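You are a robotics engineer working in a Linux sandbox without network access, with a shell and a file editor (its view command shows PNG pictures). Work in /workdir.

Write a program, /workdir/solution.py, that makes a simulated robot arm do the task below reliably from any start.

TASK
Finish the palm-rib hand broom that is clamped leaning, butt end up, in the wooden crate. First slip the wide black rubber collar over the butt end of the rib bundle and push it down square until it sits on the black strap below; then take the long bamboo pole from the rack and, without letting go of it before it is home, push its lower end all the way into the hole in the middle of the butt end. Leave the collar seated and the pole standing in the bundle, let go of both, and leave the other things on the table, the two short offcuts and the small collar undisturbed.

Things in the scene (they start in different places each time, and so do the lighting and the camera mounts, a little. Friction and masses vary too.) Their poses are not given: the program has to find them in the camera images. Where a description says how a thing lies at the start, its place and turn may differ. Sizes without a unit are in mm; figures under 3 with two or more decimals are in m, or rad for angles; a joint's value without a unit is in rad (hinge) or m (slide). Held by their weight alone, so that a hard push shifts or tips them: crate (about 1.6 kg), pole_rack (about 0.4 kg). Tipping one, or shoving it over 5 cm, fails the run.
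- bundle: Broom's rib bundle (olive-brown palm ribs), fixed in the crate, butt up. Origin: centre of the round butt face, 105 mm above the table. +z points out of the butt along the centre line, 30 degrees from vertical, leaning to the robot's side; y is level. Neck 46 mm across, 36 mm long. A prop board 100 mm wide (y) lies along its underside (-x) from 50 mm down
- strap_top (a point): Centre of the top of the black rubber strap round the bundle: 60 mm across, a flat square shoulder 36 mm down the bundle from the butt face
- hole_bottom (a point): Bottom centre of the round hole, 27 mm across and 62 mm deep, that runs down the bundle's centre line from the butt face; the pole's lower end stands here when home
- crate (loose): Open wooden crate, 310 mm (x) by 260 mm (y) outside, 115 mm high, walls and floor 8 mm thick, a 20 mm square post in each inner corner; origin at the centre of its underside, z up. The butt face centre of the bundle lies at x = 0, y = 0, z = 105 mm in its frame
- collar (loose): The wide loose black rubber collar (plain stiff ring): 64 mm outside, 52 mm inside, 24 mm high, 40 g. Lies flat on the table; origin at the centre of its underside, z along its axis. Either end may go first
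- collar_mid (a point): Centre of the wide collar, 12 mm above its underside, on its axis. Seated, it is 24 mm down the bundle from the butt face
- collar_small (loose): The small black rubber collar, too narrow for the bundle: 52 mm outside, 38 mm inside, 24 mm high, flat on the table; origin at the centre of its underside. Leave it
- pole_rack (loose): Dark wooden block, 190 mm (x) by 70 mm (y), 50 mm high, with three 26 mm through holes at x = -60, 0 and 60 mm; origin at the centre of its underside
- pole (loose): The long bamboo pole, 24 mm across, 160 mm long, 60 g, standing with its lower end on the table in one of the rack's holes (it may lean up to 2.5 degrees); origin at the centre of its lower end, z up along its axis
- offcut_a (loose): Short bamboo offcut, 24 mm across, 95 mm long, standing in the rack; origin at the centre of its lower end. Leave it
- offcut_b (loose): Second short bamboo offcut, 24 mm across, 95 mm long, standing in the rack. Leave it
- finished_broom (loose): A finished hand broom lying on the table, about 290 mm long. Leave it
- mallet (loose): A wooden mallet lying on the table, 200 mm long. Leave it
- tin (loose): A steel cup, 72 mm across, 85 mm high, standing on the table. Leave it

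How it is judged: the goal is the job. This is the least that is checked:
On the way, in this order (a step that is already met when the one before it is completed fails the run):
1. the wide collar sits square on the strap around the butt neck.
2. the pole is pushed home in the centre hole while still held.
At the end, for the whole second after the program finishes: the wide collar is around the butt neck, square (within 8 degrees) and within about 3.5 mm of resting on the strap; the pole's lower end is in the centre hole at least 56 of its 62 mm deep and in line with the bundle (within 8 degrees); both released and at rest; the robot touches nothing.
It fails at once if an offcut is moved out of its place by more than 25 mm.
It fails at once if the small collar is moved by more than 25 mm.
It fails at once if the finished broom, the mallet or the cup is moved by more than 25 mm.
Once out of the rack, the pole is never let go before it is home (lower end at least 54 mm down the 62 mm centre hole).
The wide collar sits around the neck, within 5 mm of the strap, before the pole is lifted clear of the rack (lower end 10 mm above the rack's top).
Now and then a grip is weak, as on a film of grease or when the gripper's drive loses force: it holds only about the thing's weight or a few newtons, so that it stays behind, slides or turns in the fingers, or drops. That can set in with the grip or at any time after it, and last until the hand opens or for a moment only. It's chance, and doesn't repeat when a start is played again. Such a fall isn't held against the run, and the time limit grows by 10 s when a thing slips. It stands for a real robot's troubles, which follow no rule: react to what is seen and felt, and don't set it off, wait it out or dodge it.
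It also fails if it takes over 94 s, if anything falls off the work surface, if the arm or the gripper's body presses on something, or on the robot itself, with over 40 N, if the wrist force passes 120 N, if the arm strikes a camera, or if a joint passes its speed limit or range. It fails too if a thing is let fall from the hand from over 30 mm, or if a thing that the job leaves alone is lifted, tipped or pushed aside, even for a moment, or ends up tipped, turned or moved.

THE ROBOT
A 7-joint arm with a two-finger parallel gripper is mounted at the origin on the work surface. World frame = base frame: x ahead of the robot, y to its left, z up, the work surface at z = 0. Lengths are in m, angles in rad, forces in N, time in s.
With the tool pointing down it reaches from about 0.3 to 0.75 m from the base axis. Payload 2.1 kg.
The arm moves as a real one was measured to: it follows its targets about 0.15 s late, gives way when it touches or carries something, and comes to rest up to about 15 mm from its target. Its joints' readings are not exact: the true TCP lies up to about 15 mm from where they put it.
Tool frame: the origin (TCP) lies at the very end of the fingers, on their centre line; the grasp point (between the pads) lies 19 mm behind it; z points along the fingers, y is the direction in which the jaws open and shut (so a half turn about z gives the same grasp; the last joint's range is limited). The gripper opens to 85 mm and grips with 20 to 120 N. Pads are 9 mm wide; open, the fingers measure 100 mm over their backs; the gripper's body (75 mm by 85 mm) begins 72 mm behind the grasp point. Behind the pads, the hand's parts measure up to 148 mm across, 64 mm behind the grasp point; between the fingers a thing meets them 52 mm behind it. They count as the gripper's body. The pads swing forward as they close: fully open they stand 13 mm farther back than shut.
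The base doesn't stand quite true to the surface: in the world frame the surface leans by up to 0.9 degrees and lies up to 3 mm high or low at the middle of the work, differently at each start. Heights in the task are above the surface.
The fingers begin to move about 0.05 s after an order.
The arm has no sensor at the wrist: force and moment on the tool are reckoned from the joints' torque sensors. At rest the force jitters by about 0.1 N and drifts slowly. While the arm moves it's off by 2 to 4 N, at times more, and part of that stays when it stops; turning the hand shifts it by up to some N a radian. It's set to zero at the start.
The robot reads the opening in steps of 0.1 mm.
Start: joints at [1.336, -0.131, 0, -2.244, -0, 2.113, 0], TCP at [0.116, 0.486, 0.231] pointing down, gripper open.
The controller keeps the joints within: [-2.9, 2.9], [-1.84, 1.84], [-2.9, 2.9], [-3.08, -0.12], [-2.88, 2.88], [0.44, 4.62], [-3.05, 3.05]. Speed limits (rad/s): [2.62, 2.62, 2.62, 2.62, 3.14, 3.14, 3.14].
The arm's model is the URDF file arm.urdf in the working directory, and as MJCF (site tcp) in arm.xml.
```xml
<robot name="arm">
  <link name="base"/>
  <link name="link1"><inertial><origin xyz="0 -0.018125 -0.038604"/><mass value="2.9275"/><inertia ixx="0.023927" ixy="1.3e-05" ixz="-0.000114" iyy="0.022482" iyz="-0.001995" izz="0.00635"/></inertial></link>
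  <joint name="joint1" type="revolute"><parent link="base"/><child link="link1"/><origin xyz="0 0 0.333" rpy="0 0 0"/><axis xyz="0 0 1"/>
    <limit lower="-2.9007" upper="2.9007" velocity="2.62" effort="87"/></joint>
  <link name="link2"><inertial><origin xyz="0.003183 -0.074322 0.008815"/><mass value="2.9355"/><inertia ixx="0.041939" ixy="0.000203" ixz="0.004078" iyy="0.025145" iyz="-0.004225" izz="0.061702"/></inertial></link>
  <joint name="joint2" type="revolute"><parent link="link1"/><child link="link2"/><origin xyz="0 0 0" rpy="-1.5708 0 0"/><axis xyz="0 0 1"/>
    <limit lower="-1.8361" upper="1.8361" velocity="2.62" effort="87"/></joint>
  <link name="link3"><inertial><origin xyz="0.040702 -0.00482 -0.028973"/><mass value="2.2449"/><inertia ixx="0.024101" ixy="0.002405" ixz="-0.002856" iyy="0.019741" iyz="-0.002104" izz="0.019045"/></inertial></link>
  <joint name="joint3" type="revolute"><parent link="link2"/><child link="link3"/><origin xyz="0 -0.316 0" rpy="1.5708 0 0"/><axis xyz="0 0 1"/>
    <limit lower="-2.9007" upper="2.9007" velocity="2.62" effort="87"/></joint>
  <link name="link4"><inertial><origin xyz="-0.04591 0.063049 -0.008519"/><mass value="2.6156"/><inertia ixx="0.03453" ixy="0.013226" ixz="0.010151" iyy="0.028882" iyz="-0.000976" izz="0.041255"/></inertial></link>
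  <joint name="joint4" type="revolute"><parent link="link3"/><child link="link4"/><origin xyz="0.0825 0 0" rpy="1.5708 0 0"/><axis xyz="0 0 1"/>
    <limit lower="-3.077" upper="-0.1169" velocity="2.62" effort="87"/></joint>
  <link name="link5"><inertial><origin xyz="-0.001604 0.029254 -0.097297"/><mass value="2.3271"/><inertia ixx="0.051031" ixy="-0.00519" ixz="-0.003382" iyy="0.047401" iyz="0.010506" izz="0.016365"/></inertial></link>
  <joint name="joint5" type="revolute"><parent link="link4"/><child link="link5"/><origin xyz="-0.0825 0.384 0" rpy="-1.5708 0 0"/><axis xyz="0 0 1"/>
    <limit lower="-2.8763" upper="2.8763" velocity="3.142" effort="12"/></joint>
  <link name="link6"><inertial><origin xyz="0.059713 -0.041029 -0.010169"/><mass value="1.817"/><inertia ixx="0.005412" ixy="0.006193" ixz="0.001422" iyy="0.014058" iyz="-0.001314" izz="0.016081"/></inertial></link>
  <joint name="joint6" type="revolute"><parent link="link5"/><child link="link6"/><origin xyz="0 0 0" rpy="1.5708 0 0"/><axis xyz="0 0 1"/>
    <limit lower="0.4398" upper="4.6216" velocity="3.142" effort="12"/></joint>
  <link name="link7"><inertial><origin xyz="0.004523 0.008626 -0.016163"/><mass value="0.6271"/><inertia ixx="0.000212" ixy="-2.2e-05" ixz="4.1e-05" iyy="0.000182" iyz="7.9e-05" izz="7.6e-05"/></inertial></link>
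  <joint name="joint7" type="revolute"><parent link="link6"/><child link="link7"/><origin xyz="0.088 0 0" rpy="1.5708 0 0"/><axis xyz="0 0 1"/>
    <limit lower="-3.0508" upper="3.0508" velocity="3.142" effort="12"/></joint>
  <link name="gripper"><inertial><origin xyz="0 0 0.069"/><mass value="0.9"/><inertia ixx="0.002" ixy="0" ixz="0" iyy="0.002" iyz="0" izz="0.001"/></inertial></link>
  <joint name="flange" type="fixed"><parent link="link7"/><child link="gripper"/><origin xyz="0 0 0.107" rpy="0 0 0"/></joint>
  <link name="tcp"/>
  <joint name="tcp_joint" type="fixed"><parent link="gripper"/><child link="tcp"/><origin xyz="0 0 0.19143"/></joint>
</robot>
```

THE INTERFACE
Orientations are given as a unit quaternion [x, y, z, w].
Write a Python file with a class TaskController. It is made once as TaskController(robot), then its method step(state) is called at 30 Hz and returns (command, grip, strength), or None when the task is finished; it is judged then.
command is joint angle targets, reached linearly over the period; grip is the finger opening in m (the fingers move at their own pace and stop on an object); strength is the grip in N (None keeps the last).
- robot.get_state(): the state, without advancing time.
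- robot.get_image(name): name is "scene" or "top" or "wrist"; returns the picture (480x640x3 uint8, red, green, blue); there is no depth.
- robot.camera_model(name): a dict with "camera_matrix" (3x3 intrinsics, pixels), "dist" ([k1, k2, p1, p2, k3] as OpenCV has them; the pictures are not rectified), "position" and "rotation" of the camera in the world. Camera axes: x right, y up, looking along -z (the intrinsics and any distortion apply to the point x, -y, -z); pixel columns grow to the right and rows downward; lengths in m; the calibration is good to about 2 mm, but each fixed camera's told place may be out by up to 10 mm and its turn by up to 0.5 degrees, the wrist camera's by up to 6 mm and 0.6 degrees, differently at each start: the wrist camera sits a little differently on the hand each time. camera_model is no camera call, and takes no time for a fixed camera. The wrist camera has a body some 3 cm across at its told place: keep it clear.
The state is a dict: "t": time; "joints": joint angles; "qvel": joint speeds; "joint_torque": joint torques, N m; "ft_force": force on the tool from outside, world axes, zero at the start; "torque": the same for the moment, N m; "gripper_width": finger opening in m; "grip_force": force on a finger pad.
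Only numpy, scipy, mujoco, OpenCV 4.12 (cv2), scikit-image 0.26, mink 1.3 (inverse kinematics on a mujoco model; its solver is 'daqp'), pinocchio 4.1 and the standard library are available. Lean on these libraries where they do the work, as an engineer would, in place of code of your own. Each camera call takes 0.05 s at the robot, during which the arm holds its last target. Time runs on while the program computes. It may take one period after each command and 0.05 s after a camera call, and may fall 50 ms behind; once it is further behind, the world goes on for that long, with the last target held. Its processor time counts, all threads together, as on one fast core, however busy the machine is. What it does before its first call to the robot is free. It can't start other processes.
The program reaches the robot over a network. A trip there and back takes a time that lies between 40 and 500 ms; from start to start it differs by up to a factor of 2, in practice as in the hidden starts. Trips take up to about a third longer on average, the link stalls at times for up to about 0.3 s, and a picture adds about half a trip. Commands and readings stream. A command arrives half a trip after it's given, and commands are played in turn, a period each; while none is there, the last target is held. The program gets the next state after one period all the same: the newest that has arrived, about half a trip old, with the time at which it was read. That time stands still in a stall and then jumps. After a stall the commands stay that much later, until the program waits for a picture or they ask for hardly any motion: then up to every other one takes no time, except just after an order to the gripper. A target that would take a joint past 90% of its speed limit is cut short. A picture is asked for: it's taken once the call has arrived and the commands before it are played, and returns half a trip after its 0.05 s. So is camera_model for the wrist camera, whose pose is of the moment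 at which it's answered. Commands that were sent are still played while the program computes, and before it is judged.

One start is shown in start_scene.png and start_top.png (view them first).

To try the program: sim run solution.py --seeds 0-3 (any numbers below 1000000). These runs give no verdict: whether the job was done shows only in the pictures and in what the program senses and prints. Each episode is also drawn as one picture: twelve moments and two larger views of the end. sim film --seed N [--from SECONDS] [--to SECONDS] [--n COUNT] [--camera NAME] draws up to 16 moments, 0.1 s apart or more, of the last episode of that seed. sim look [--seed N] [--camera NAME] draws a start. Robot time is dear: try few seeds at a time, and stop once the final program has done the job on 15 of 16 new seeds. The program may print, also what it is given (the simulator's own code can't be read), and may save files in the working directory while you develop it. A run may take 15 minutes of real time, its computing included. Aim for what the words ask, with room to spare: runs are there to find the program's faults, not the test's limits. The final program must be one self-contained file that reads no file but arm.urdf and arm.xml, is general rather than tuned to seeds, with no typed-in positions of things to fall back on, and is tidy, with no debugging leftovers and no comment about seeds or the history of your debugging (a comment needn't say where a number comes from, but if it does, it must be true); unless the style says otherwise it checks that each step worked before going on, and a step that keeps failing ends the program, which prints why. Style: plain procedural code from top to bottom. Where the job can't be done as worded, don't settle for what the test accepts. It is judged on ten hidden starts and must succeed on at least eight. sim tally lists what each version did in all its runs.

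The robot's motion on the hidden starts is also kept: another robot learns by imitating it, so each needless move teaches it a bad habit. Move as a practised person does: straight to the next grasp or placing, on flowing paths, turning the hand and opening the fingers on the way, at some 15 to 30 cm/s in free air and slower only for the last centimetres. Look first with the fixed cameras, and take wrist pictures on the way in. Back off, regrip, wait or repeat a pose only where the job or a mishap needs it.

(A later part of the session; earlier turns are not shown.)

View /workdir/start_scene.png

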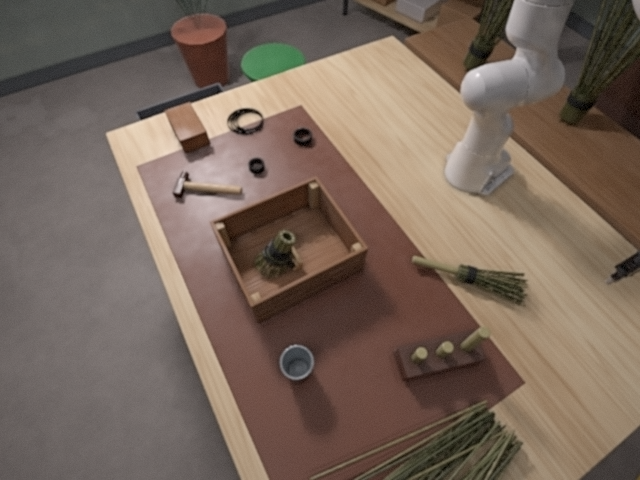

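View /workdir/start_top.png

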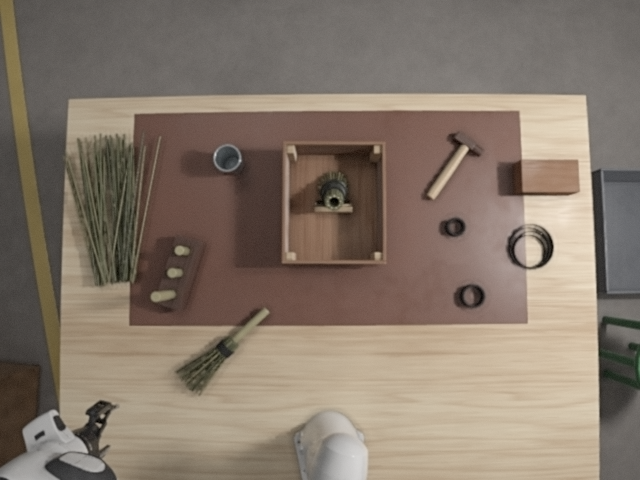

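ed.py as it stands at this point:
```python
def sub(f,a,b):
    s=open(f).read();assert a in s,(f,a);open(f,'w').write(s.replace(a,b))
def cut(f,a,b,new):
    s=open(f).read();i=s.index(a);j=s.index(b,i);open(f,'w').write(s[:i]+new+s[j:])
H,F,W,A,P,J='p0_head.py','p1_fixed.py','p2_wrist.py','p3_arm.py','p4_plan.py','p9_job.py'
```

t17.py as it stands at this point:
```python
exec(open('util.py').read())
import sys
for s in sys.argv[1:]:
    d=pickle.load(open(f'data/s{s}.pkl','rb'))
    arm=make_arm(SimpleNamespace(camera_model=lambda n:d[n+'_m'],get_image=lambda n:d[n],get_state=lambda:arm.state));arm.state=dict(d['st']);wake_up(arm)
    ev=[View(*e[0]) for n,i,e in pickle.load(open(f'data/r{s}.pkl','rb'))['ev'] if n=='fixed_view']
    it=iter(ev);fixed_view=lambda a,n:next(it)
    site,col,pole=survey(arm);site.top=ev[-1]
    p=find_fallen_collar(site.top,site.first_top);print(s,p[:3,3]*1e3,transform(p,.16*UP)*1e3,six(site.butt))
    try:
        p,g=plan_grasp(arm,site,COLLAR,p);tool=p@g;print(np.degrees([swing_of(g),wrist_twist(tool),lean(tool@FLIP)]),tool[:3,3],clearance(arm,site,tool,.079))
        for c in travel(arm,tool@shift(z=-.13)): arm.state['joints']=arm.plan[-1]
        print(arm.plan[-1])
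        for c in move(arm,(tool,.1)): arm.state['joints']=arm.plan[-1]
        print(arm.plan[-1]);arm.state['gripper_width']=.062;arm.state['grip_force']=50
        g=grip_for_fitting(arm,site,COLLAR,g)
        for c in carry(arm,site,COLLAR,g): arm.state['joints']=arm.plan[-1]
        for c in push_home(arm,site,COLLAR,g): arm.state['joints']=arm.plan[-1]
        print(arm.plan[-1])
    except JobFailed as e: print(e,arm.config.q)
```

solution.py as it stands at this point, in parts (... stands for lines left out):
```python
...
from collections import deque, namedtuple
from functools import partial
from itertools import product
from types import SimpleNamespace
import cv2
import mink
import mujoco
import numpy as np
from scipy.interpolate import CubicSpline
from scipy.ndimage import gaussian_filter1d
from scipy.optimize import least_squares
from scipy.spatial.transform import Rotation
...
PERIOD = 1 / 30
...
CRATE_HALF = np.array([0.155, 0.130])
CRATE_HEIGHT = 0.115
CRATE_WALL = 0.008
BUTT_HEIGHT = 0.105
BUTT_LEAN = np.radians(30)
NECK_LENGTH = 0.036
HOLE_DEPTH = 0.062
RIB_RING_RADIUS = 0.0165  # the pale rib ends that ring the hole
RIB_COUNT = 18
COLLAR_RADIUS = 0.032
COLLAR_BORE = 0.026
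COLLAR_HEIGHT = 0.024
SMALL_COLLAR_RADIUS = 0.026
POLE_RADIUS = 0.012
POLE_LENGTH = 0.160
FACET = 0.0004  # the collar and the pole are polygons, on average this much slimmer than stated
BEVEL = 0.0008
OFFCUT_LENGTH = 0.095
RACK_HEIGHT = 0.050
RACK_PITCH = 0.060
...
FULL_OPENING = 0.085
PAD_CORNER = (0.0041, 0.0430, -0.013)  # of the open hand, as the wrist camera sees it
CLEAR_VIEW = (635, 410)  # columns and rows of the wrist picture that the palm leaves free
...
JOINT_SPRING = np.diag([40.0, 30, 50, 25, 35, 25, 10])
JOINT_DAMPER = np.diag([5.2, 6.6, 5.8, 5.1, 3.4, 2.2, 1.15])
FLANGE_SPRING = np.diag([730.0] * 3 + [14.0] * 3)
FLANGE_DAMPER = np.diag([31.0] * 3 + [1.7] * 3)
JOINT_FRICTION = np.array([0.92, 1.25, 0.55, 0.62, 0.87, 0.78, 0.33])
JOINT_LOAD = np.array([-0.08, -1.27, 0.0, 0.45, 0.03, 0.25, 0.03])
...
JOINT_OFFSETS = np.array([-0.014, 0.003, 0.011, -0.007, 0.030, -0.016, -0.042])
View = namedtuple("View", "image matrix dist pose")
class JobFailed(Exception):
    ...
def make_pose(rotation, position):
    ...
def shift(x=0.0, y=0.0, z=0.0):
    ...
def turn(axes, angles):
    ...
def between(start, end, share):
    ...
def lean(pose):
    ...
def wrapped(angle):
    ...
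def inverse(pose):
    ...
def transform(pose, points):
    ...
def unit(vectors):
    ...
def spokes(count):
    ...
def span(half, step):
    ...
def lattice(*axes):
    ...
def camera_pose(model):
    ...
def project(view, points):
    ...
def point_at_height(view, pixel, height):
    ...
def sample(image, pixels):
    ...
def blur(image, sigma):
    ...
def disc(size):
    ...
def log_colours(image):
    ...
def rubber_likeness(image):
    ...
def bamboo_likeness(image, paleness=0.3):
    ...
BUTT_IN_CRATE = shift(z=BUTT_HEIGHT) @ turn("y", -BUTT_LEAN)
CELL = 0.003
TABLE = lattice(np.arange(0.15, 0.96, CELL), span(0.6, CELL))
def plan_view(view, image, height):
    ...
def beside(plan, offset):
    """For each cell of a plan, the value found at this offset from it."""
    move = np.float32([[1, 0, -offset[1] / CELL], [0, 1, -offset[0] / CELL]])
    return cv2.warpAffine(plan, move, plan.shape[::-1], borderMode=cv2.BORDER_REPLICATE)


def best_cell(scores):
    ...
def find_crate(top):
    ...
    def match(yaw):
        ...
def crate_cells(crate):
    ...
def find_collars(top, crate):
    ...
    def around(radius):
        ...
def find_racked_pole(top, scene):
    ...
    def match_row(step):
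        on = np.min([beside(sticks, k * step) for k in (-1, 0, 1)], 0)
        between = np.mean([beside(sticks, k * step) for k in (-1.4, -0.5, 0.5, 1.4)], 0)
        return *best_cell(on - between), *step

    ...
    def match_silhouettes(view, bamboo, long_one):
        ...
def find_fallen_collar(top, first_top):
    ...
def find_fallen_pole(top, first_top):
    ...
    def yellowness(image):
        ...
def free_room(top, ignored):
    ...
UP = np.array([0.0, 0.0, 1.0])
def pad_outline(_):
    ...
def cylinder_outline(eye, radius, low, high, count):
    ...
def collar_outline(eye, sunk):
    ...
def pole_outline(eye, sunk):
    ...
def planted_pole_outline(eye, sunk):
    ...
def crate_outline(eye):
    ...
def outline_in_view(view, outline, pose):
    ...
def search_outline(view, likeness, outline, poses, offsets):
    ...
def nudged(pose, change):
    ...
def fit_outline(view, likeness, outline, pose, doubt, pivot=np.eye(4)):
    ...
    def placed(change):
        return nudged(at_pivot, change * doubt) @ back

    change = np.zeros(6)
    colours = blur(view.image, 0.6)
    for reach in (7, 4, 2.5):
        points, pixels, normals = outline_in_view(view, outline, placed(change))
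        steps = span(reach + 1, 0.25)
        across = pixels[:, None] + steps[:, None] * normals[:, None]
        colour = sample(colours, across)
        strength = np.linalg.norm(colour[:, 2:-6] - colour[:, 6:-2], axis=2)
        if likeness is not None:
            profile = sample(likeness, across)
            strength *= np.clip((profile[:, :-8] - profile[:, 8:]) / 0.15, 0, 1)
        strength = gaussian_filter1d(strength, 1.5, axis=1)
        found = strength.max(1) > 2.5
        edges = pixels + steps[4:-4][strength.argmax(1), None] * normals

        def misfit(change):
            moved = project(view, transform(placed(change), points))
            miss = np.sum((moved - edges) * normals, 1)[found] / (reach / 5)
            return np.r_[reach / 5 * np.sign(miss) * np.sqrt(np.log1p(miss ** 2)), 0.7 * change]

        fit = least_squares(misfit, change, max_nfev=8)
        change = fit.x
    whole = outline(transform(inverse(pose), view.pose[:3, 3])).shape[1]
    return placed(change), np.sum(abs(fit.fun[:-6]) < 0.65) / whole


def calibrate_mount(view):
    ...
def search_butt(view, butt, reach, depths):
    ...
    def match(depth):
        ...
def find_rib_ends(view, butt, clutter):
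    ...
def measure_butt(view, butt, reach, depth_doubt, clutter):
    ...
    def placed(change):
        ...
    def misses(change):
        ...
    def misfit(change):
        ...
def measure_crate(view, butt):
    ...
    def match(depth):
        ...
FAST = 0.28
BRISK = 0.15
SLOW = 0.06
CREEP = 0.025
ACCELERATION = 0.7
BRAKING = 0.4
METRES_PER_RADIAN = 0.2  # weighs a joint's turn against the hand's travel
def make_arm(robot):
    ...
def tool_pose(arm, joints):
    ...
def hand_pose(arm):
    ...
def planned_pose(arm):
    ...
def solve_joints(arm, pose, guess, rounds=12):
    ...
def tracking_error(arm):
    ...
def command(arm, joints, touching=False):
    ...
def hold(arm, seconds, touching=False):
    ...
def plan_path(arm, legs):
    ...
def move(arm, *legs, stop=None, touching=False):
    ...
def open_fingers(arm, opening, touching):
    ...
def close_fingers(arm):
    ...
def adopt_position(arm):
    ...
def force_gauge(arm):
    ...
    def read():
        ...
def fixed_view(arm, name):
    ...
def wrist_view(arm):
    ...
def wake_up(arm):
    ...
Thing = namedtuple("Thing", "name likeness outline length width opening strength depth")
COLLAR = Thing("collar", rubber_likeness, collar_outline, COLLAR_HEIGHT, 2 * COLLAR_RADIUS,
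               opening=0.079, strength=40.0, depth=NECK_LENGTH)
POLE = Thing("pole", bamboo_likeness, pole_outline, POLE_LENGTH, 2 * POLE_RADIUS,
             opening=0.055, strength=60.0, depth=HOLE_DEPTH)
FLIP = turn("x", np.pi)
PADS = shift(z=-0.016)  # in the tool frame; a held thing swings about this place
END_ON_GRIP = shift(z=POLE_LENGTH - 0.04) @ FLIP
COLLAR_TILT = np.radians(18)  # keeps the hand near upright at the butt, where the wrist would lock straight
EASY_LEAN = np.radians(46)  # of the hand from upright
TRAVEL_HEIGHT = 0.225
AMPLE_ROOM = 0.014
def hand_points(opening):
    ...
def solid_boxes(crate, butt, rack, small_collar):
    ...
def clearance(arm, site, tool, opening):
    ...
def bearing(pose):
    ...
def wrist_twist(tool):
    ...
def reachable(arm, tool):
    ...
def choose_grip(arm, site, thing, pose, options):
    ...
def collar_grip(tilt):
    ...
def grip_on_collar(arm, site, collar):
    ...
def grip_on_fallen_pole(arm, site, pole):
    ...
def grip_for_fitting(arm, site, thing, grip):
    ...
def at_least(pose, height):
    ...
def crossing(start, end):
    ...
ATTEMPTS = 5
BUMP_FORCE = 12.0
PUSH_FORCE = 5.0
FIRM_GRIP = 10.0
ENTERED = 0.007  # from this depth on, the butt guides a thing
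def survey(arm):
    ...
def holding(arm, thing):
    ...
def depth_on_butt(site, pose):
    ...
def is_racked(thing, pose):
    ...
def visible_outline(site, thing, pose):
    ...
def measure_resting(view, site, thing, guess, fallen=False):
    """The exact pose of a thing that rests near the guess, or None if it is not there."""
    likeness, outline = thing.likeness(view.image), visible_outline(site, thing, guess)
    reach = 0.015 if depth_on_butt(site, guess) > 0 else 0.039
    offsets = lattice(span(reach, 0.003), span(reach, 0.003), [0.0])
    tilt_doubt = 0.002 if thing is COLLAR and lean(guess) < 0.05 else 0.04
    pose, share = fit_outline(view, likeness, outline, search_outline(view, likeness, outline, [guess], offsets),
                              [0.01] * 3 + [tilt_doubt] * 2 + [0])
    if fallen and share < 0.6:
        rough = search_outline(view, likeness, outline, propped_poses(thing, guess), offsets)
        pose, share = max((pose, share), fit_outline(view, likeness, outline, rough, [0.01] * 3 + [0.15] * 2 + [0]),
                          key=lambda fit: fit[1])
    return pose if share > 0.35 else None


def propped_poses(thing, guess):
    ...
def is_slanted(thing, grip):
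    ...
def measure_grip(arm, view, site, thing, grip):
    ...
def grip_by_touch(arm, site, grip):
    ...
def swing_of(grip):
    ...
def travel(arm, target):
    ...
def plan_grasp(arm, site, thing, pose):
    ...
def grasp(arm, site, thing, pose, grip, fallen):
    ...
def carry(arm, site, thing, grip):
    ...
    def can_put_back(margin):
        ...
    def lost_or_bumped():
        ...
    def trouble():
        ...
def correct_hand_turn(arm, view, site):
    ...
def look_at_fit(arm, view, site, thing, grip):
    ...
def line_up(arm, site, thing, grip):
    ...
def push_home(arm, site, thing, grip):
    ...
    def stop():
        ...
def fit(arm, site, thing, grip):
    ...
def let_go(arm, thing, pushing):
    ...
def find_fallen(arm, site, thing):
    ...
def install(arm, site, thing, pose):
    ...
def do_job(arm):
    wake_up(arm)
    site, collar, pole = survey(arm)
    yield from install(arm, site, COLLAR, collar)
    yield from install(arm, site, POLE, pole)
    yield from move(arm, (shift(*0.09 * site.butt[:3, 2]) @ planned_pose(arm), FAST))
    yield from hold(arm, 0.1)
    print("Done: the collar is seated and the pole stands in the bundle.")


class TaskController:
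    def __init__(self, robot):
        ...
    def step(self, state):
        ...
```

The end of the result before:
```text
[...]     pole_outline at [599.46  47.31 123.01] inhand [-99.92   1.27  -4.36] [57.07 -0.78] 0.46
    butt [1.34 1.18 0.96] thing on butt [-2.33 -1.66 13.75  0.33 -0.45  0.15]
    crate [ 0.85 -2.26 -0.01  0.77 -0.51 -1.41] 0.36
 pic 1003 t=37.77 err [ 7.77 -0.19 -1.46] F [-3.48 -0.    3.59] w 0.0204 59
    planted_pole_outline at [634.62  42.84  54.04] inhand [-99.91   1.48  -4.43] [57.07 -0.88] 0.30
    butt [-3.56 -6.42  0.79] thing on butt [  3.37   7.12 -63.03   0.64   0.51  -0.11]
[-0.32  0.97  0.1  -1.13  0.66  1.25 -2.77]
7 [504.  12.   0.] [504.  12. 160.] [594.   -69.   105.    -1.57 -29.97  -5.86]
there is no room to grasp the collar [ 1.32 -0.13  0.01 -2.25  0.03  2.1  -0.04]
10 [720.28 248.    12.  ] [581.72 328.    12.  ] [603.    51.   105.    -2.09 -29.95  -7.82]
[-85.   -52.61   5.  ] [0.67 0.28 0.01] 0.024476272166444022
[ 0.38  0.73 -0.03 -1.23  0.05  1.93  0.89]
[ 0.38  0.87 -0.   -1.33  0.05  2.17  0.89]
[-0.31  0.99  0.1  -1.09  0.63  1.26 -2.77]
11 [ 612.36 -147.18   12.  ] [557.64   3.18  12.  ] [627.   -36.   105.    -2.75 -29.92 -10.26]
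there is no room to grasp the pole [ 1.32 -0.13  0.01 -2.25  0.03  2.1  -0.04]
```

```bash
cd /workdir && python3 - <<'EOF'
from ed import *
sub(J,"(planned_pose(arm) @ shift(z=-0.09), FAST)","(shift(*0.09 * site.butt[:3, 2]) @ planned_pose(arm), FAST)")
EOF
cat >> t17.py <<'EOF'
R=[]
for t in range(-45,46,9):
    for y in range(0,360,8):
        tool=p@turn('z',np.radians(y))@collar_grip(np.radians(t))
        R.append((round(clearance(arm,site,tool,.079)*1e3,1),t,y,round(np.degrees(wrist_twist(tool)))))
print(sorted(R)[-8:], transform(inverse(site.crate),p[:3,3])*1e3)
EOF
python3 t17.py 7
```

```text
7 [504.  12.   0.] [504.  12. 160.] [594.   -69.   105.    -1.57 -29.97  -5.86]
there is no room to grasp the collar [ 1.32 -0.13  0.01 -2.25  0.03  2.1  -0.04]
[(np.float64(0.0), 45, 304, -58), (np.float64(0.0), 45, 312, -50), (np.float64(0.0), 45, 320, -42), (np.float64(0.0), 45, 328, -34), (np.float64(0.0), 45, 336, -26), (np.float64(0.0), 45, 344, -18), (np.float64(0.0), 45, 352, -10), (np.float64(1.5), 27, 312, -50)] [-97.97  71.15   0.  ]
```

```bash
cd /workdir && cat p[0-9]_*.py > solution.py && awk 'length>120{print FILENAME": "FNR}' solution.py; python3 - <<'EOF'
import ast,re
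s=open('solution.py').read();t=ast.parse(s)
names=[n.name for n in t.body if isinstance(n,(ast.FunctionDef,ast.ClassDef))]+[x.id for n in t.body if isinstance(n,ast.Assign) for x in n.targets]+[(a.asname or a.name) for n in t.body if isinstance(n,(ast.Import,ast.ImportFrom)) for a in n.names]
print([n for n in names if len(re.findall(r'\b'+n+r'\b',s))<2])
for f in t.body:
    if isinstance(f,ast.FunctionDef):
        st={n.id for n in ast.walk(f) if isinstance(n,ast.Name) and isinstance(n.ctx,ast.Store)}|{a.arg for a in f.args.args}
        ld={n.id for n in ast.walk(f) if isinstance(n,ast.Name) and isinstance(n.ctx,ast.Load)}
        if st-ld-{'_'} or st&set(names): print(f.name,st-ld-{'_'},st&set(names))
EOF
grep -n -i -E "seed|debug|todo" solution.py; sed -n '/^def is_slanted/,$p' solution.py
```

```text
['TaskController']
beside set() {'move'}
find_racked_pole set() {'between'}
fit_outline set() {'fit'}
def is_slanted(thing, grip):
    return thing is POLE and abs(swing_of(grip)) > 0.35


def measure_grip(arm, view, site, thing, grip):
    """The grip as it really is, since the thing may have slid or swung; None if it is gone."""
    if not holding(arm, thing):
        return None
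    hand = hand_pose(arm)
    expected = hand @ inverse(grip)
    likeness, outline = thing.likeness(view.image), visible_outline(site, thing, expected)
    guided = depth_on_butt(site, expected) > ENTERED
    # The round pole stays between the narrow pads only if it is centred on them.
    slide, step, aside = (0.034, 1.5, 0.0004) if thing is POLE else (0.012, 5, 0.004)
    swing_groups, swing_doubt = [[0], [step], [-step], span(8, step), span(60, step)], 0.03
    if guided or is_slanted(thing, grip):
        swing_groups, swing_doubt = [[0]], 0.003
    if is_slanted(thing, grip):
        # Seen from the side its swing hardly shows, and the palm hides its upper end.
        slide, swing_doubt = 0 if guided else 0.008, 0.001
    offsets = lattice(span(aside, 0.002), [0.0], span(slide, 0.002)) @ (hand @ turn("y", swing_of(grip)))[:3, :3].T
    doubt = [aside, 0.0005, 0.003, 0.004, swing_doubt, 0.01 * abs(grip[2, 0])]
    best_pose, best_share = None, 0.1
    for swings in swing_groups:
        poses = [hand @ PADS @ turn("y", swing) @ inverse(grip @ PADS) for swing in np.radians(swings)]
        rough = search_outline(view, likeness, outline, poses, offsets)
        pivot = inverse(rough) @ hand @ PADS @ turn("y", swing_of(grip) if thing is POLE else 0)
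        pose, share = fit_outline(view, likeness, outline, rough, doubt, pivot)
        if share > best_share + 0.05:
            best_pose, best_share = pose, share
        if best_share > 0.65:
            break
    return None if best_pose is None else inverse(best_pose) @ hand


def grip_by_touch(arm, site, grip):
    """The grip on a pole that rests on the butt's face, corrected along the camera's line of sight."""
    butt, tip = inverse(hand_pose(arm)) @ site.butt, inverse(grip)[:3, 3]
    sight = tip - arm.mount[:3, 3]
    return grip @ shift(*sight * ((tip - butt[:3, 3]) @ butt[:3, 2]) / (sight @ butt[:3, 2]))


def swing_of(grip):
    """The angle about the jaws' axis from the tool's direction to the held thing's."""
    return np.arctan2(-grip[2, 0], -grip[2, 2])


def travel(arm, target):
    """Take the empty hand to a pose, passing over everything on the table."""
    here = planned_pose(arm)
    if np.linalg.norm((target - here)[:2, 3]) < 0.08 and abs(target - here)[:3, :3].max() < 0.3:
        legs = [(target, BRISK)]
    else:
        legs = [] if here[2, 3] > TRAVEL_HEIGHT else [(at_least(here @ shift(z=-0.15), TRAVEL_HEIGHT - 0.02), FAST)]
        legs += crossing(legs[0][0] if legs else here, at_least(target @ shift(z=-0.03), TRAVEL_HEIGHT))
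        legs.append((target, FAST))
    yield from move(arm, *legs)
    yield from hold(arm, 0.15)


def plan_grasp(arm, site, thing, pose):
    """The thing's pose, spun or reversed as its symmetry allows, and the grip to take on it."""
    if depth_on_butt(site, pose) > 0:
        grip = END_ON_GRIP if thing is POLE else collar_grip(COLLAR_TILT)
        return make_pose(site.butt[:3, :3], pose[:3, 3]), grip_for_fitting(arm, site, thing, grip)
    if is_racked(thing, pose):
        return pose, turn("z", np.arctan2(site.butt[1, 0], site.butt[0, 0]) + site.jaw_turn) @ END_ON_GRIP
    if thing is COLLAR:
        return pose, grip_on_collar(arm, site, pose)
    return grip_on_fallen_pole(arm, site, pose)


def grasp(arm, site, thing, pose, grip, fallen):
    """Go to a thing and close the fingers on it. Returns its pose (None if it is not there) and the grip."""
    standoff = shift(z=-0.13 if fallen else -0.05 if thing is POLE else -0.06)
    arm.strength = thing.strength
    yield from travel(arm, pose @ grip @ standoff)
    seen = measure_resting(wrist_view(arm), site, thing, pose, fallen)
    if seen is None:
        return None, grip
    legs = []
    if fallen:
        # What lies round it is known from the top camera, so plan where that camera put it.
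        to_top = shift(*((pose - seen) @ [0, 0, thing.length / 2, 1])[:2])
        pose, grip = plan_grasp(arm, site, thing, to_top @ seen)
        seen = inverse(to_top) @ pose
        legs = crossing(planned_pose(arm), seen @ grip @ standoff)
    tool = seen @ grip
    legs += [(between(tool, tool @ standoff, 0.75), BRISK), (tool, 0.09)]
    arm.opening = thing.opening
    force = force_gauge(arm)
    if not (yield from move(arm, *legs, stop=lambda: np.linalg.norm(force()) > BUMP_FORCE)):
        return seen, grip
    if fallen and thing is POLE:
        # A lying pole is too low to aim at by sight alone, so the fingers go on down to what it lies on.
        if not (yield from move(arm, (tool @ shift(z=0.015), CREEP), stop=lambda: force()[2] > PUSH_FORCE,
                                touching=True)):
            yield from move(arm, (hand_pose(arm) @ shift(z=-0.004), SLOW), touching=True)
        grip = grip @ shift(z=0.008)
    yield from close_fingers(arm)
    return seen, grip


def carry(arm, site, thing, grip):
    """Lift the thing clear and bring it to just short of the butt. False if it was lost or put back."""
    start = planned_pose(arm)
    racked = is_racked(thing, start @ inverse(grip))
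    lift = (start @ shift(z=-0.18), BRISK) if racked else (at_least(start, 0.2), FAST)
    over = site.butt @ shift(z=0.1) @ grip
    # The collar waits farther off, on the camera's line of sight, so that the butt shows through it.
    eye = (grip @ arm.mount)[:3, 3]
    near = site.butt @ (shift(z=0.016) if thing is POLE else shift(*0.045 * unit(eye)[:2], 0.033)) @ grip
    force = force_gauge(arm)

    def can_put_back(margin):
        *aside, up = (planned_pose(arm) - start)[:3, 3]
        return np.hypot(*aside) < 0.003 + margin and (thing is COLLAR or (racked and up < 0.03 + margin))

    def lost_or_bumped():
        return not holding(arm, thing) or np.linalg.norm(force()) > BUMP_FORCE

    def trouble():
        return lost_or_bumped() or (arm.state["grip_force"] < FIRM_GRIP and can_put_back(0))

    if (yield from move(arm, lift, *crossing(lift[0], over), (near, BRISK), stop=trouble)):
        return True
    if can_put_back(0.02):
        yield from move(arm, (between(start, planned_pose(arm), 0.3), BRISK), (start, SLOW), stop=lost_or_bumped)
        return False
    yield from hold(arm, 0.3)
    return (yield from move(arm, (shift(z=0.06) @ hand_pose(arm), BRISK), (over, BRISK),
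                            (between(over, near, 0.5), BRISK), stop=lambda: not holding(arm, thing)))


def correct_hand_turn(arm, view, site):
    """Learn from the crate's edges how the hand is really turned; the joints are a little out."""
    seen, share = measure_crate(view, site.butt)
    if share > 0.2:
        to_hand = inverse(hand_pose(arm))
        turning = arm.config.get_frame_jacobian("tcp", "site")[3:]
        error = Rotation.from_matrix((to_hand @ site.butt @ inverse(to_hand @ seen))[:3, :3]).as_rotvec()
        arm.offsets = arm.offsets + turning.T @ np.linalg.solve(turning @ turning.T + 0.2 * np.eye(3), error)
        site.butt = make_pose(site.butt[:3, :3], (hand_pose(arm) @ to_hand @ site.butt)[:3, 3])


def look_at_fit(arm, view, site, thing, grip):
    """Measure the held thing and the butt in one picture. Returns the grip and whether the butt showed."""
    grip = measure_grip(arm, view, site, thing, grip)
    if grip is None:
        return None, False
    pose = hand_pose(arm) @ inverse(grip)
    _, clutter, _ = outline_in_view(view, visible_outline(site, thing, pose), pose)
    butt = measure_butt(view, site.butt, *((0.018, 0.002) if site.butt_seen else (0.036, 0.012)), clutter)
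    if butt is not None:
        site.butt, site.butt_seen = butt, True
    return grip, butt is not None


def line_up(arm, site, thing, grip):
    """Look and correct until the way in is short enough to trust. Returns the grip, None if it is lost."""
    turn_known = False
    for look in range(ATTEMPTS):
        yield from hold(arm, 0.15)
        view = wrist_view(arm)
        grip, butt_showed = look_at_fit(arm, view, site, thing, grip)
        if grip is None:
            return None
        if butt_showed and not turn_known:
            correct_hand_turn(arm, view, site)
            turn_known = True
        adopt_position(arm)
        offset = inverse(site.butt) @ hand_pose(arm) @ inverse(grip)
        centred = np.hypot(*offset[:2, 3]) < (0.035 if thing is COLLAR else 0.003 + 0.0005 * look)
        entry = solve_joints(arm, site.butt @ grip, arm.plan[-1])
        if butt_showed and centred and entry is not None and abs(entry - arm.plan[-1]).max() < 0.4:
            return grip
        aim = shift(z=0.01) if butt_showed else shift(*0.016 * spokes(3)[look % 3] + 0.04 * UP)
        yield from move(arm, (site.butt @ aim @ grip, 0.1))
    raise JobFailed(f"the {thing.name} could not be lined up with the butt")


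def push_home(arm, site, thing, grip):
    """Push the thing down the bundle's centre line. Returns whether something stopped it."""
    gap = transform(inverse(site.butt), (planned_pose(arm) @ inverse(grip))[:3, 3])[2]
    entry_speed = CREEP if thing is POLE else 2 * CREEP
    stages = [(0.6 * gap, 2 * entry_speed), (0.3 * gap, entry_speed), (-0.005, entry_speed),
              (-0.012, SLOW), (0.006 - thing.depth, SLOW), (-thing.depth, CREEP), (-thing.depth - 0.008, CREEP)]
    legs = [(site.butt @ shift(z=z) @ grip, speed) for z, speed in stages if z < max(gap, -thing.depth)]
    gauge = force_gauge(arm)

    def stop():
        force = gauge()
        return force @ site.butt[:3, 2] > PUSH_FORCE or np.linalg.norm(force) > BUMP_FORCE or not holding(arm, thing)

    ran_out = yield from move(arm, *legs, stop=stop, touching=True)
    yield from hold(arm, 0.07, touching=True)
    return not ran_out or stop()


def fit(arm, site, thing, grip):
    """Bring a grasped thing home on the butt. Returns whether it is, and where it was last known to be."""
    entered = depth_on_butt(site, hand_pose(arm) @ inverse(grip)) > ENTERED
    grip = grip_for_fitting(arm, site, thing, grip)
    if not entered and not (yield from carry(arm, site, thing, grip)):
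        return False, hand_pose(arm) @ inverse(grip)
    for _ in range(ATTEMPTS):
        stopped = False
        measured = grip if entered else (yield from line_up(arm, site, thing, grip))
        if measured is not None:
            grip = measured
            stopped = yield from push_home(arm, site, thing, grip)
            measured, _ = look_at_fit(arm, wrist_view(arm), site, thing, grip)
        grip = grip if measured is None else measured
        pose = hand_pose(arm) @ inverse(grip)
        if not holding(arm, thing):
            return False, pose
        short = thing.depth - depth_on_butt(site, pose)
        # The pole's hidden end is known to some 3 mm only, so feeling the bottom counts too.
        if measured is not None and short < (0.0055 if thing is POLE and stopped else 0.003):
            return True, pose
        print(f"The {thing.name} is {short * 1000:.0f} mm short; backing off to line up again.")
        if stopped and is_slanted(thing, grip) and abs(thing.depth - short) < 0.015:
            grip = grip_by_touch(arm, site, grip)
        entered = False
        back = shift(*site.butt[:3, 2] * (thing.depth - min(short, thing.depth) + 0.012))
        yield from move(arm, (back @ hand_pose(arm), SLOW), touching=True)
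    raise JobFailed(f"the {thing.name} does not go home")


def let_go(arm, thing, pushing):
    """Open the fingers, easing off a push so that the arm does not spring forward."""
    if pushing:
        for joints in np.linspace(arm.plan[-1], arm.state["joints"], 5)[1:]:
            yield command(arm, joints, touching=True)
    yield from open_fingers(arm, thing.opening, touching=pushing)


def find_fallen(arm, site, thing):
    """Take the arm out of the top camera's way and look for the thing."""
    yield from travel(arm, site.parking)
    site.top = fixed_view(arm, "top")
    return (find_fallen_pole if thing is POLE else find_fallen_collar)(site.top, site.first_top)


def install(arm, site, thing, pose):
    """Fetch a thing, fit it to the butt and let go, fetching it again if it gets away."""
    pose, grip = plan_grasp(arm, site, thing, pose)
    fallen = put_back = False
    misses = 0
    for _ in range(ATTEMPTS):
        if put_back:
            yield from close_fingers(arm)
        else:
            pose, grip = yield from grasp(arm, site, thing, pose, grip, fallen)
        misses = 0 if holding(arm, thing) else misses + 1
        home, last_known = (False, pose) if misses else (yield from fit(arm, site, thing, grip))
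        put_back = holding(arm, thing)
        yield from let_go(arm, thing, pushing=home)
        if home:
            return
        print(f"No firm hold on the {thing.name}; taking it again.")
        known = last_known is not None and misses < 2
        fallen = False
        if put_back or (known and np.linalg.norm((last_known - pose)[:2, 3]) < 0.012):
            continue
        if known and depth_on_butt(site, last_known) > 0:
            pose = site.butt @ shift(z=-thing.depth)
        else:
            pose, fallen, misses = (yield from find_fallen(arm, site, thing)), True, 0
        pose, grip = plan_grasp(arm, site, thing, pose)
    raise JobFailed(f"the {thing.name} got away {ATTEMPTS} times")


def do_job(arm):
    wake_up(arm)
    site, collar, pole = survey(arm)
    yield from install(arm, site, COLLAR, collar)
    yield from install(arm, site, POLE, pole)
    yield from move(arm, (shift(*0.09 * site.butt[:3, 2]) @ planned_pose(arm), FAST))
    yield from hold(arm, 0.1)
    print("Done: the collar is seated and the pole stands in the bundle.")


class TaskController:
    def __init__(self, robot):
        self.arm = make_arm(robot)
        self.job = do_job(self.arm)

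    def step(self, state):
        self.arm.state = state
        try:
            return next(self.job, None)
        except JobFailed as reason:
            print(f"Stopped: {reason}.")
            return None
```

```bash
cd /workdir && python3 - <<'EOF'
from ed import *
sub(F,'move = np.float32([[1, 0','slide = np.float32([[1, 0');sub(F,'warpAffine(plan, move,','warpAffine(plan, slide,')
sub(F,'between = np.mean','gaps = np.mean');sub(F,'on - between','on - gaps')
sub(W,'fit = least_squares(misfit, change, max_nfev=8)\n        change = fit.x','result = least_squares(misfit, change, max_nfev=8)\n        change = result.x');sub(W,'fit.fun','result.fun')
sub(J,'lambda fit: fit[1]','lambda found: found[1]')
sub(J,'and the palm hides its upper end','and the palm may hide its upper end')
EOF
cat p[0-9]_*.py > solution.py; md5sum solution.py; sim run solution.py --seeds 100-103
```

```text
5bbb32b439aa4c83744eacf9e3f2cb20  solution.py
seed 100: ran (25.98 s, 0.65 s of it while the program computed)
  peaks (forces smoothed over 0.04 s; joint_speed as a share of its limit): {'wrist_N': 11.1, 'joint_speed': 0.37}
  printed:
    Done: the collar is seated and the pole stands in the bundle.
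seed 101: ran (26.07 s, 0.6 s of it while the program computed)
  peaks (forces smoothed over 0.04 s; joint_speed as a share of its limit): {'wrist_N': 8.91, 'joint_speed': 0.52}
  printed:
    Done: the collar is seated and the pole stands in the bundle.
seed 102: ran (27.87 s, 0.63 s of it while the program computed)
  peaks (forces smoothed over 0.04 s; joint_speed as a share of its limit): {'wrist_N': 10.52, 'joint_speed': 0.37}
  printed:
    Done: the collar is seated and the pole stands in the bundle.
seed 103: ran (27.67 s, 0.62 s of it while the program computed)
  peaks (forces smoothed over 0.04 s; joint_speed as a share of its limit): {'wrist_N': 11.57, 'joint_speed': 0.47}
  printed:
    Done: the collar is seated and the pole stands in the bundle.
seed 100 drawn, picture: /workdir/pics/film_55_100.png
seed 101 drawn, picture: /workdir/pics/film_55_101.png
seed 102 drawn, picture: /workdir/pics/film_55_102.png
seed 103 drawn, picture: /workdir/pics/film_55_103.png
4 run
```

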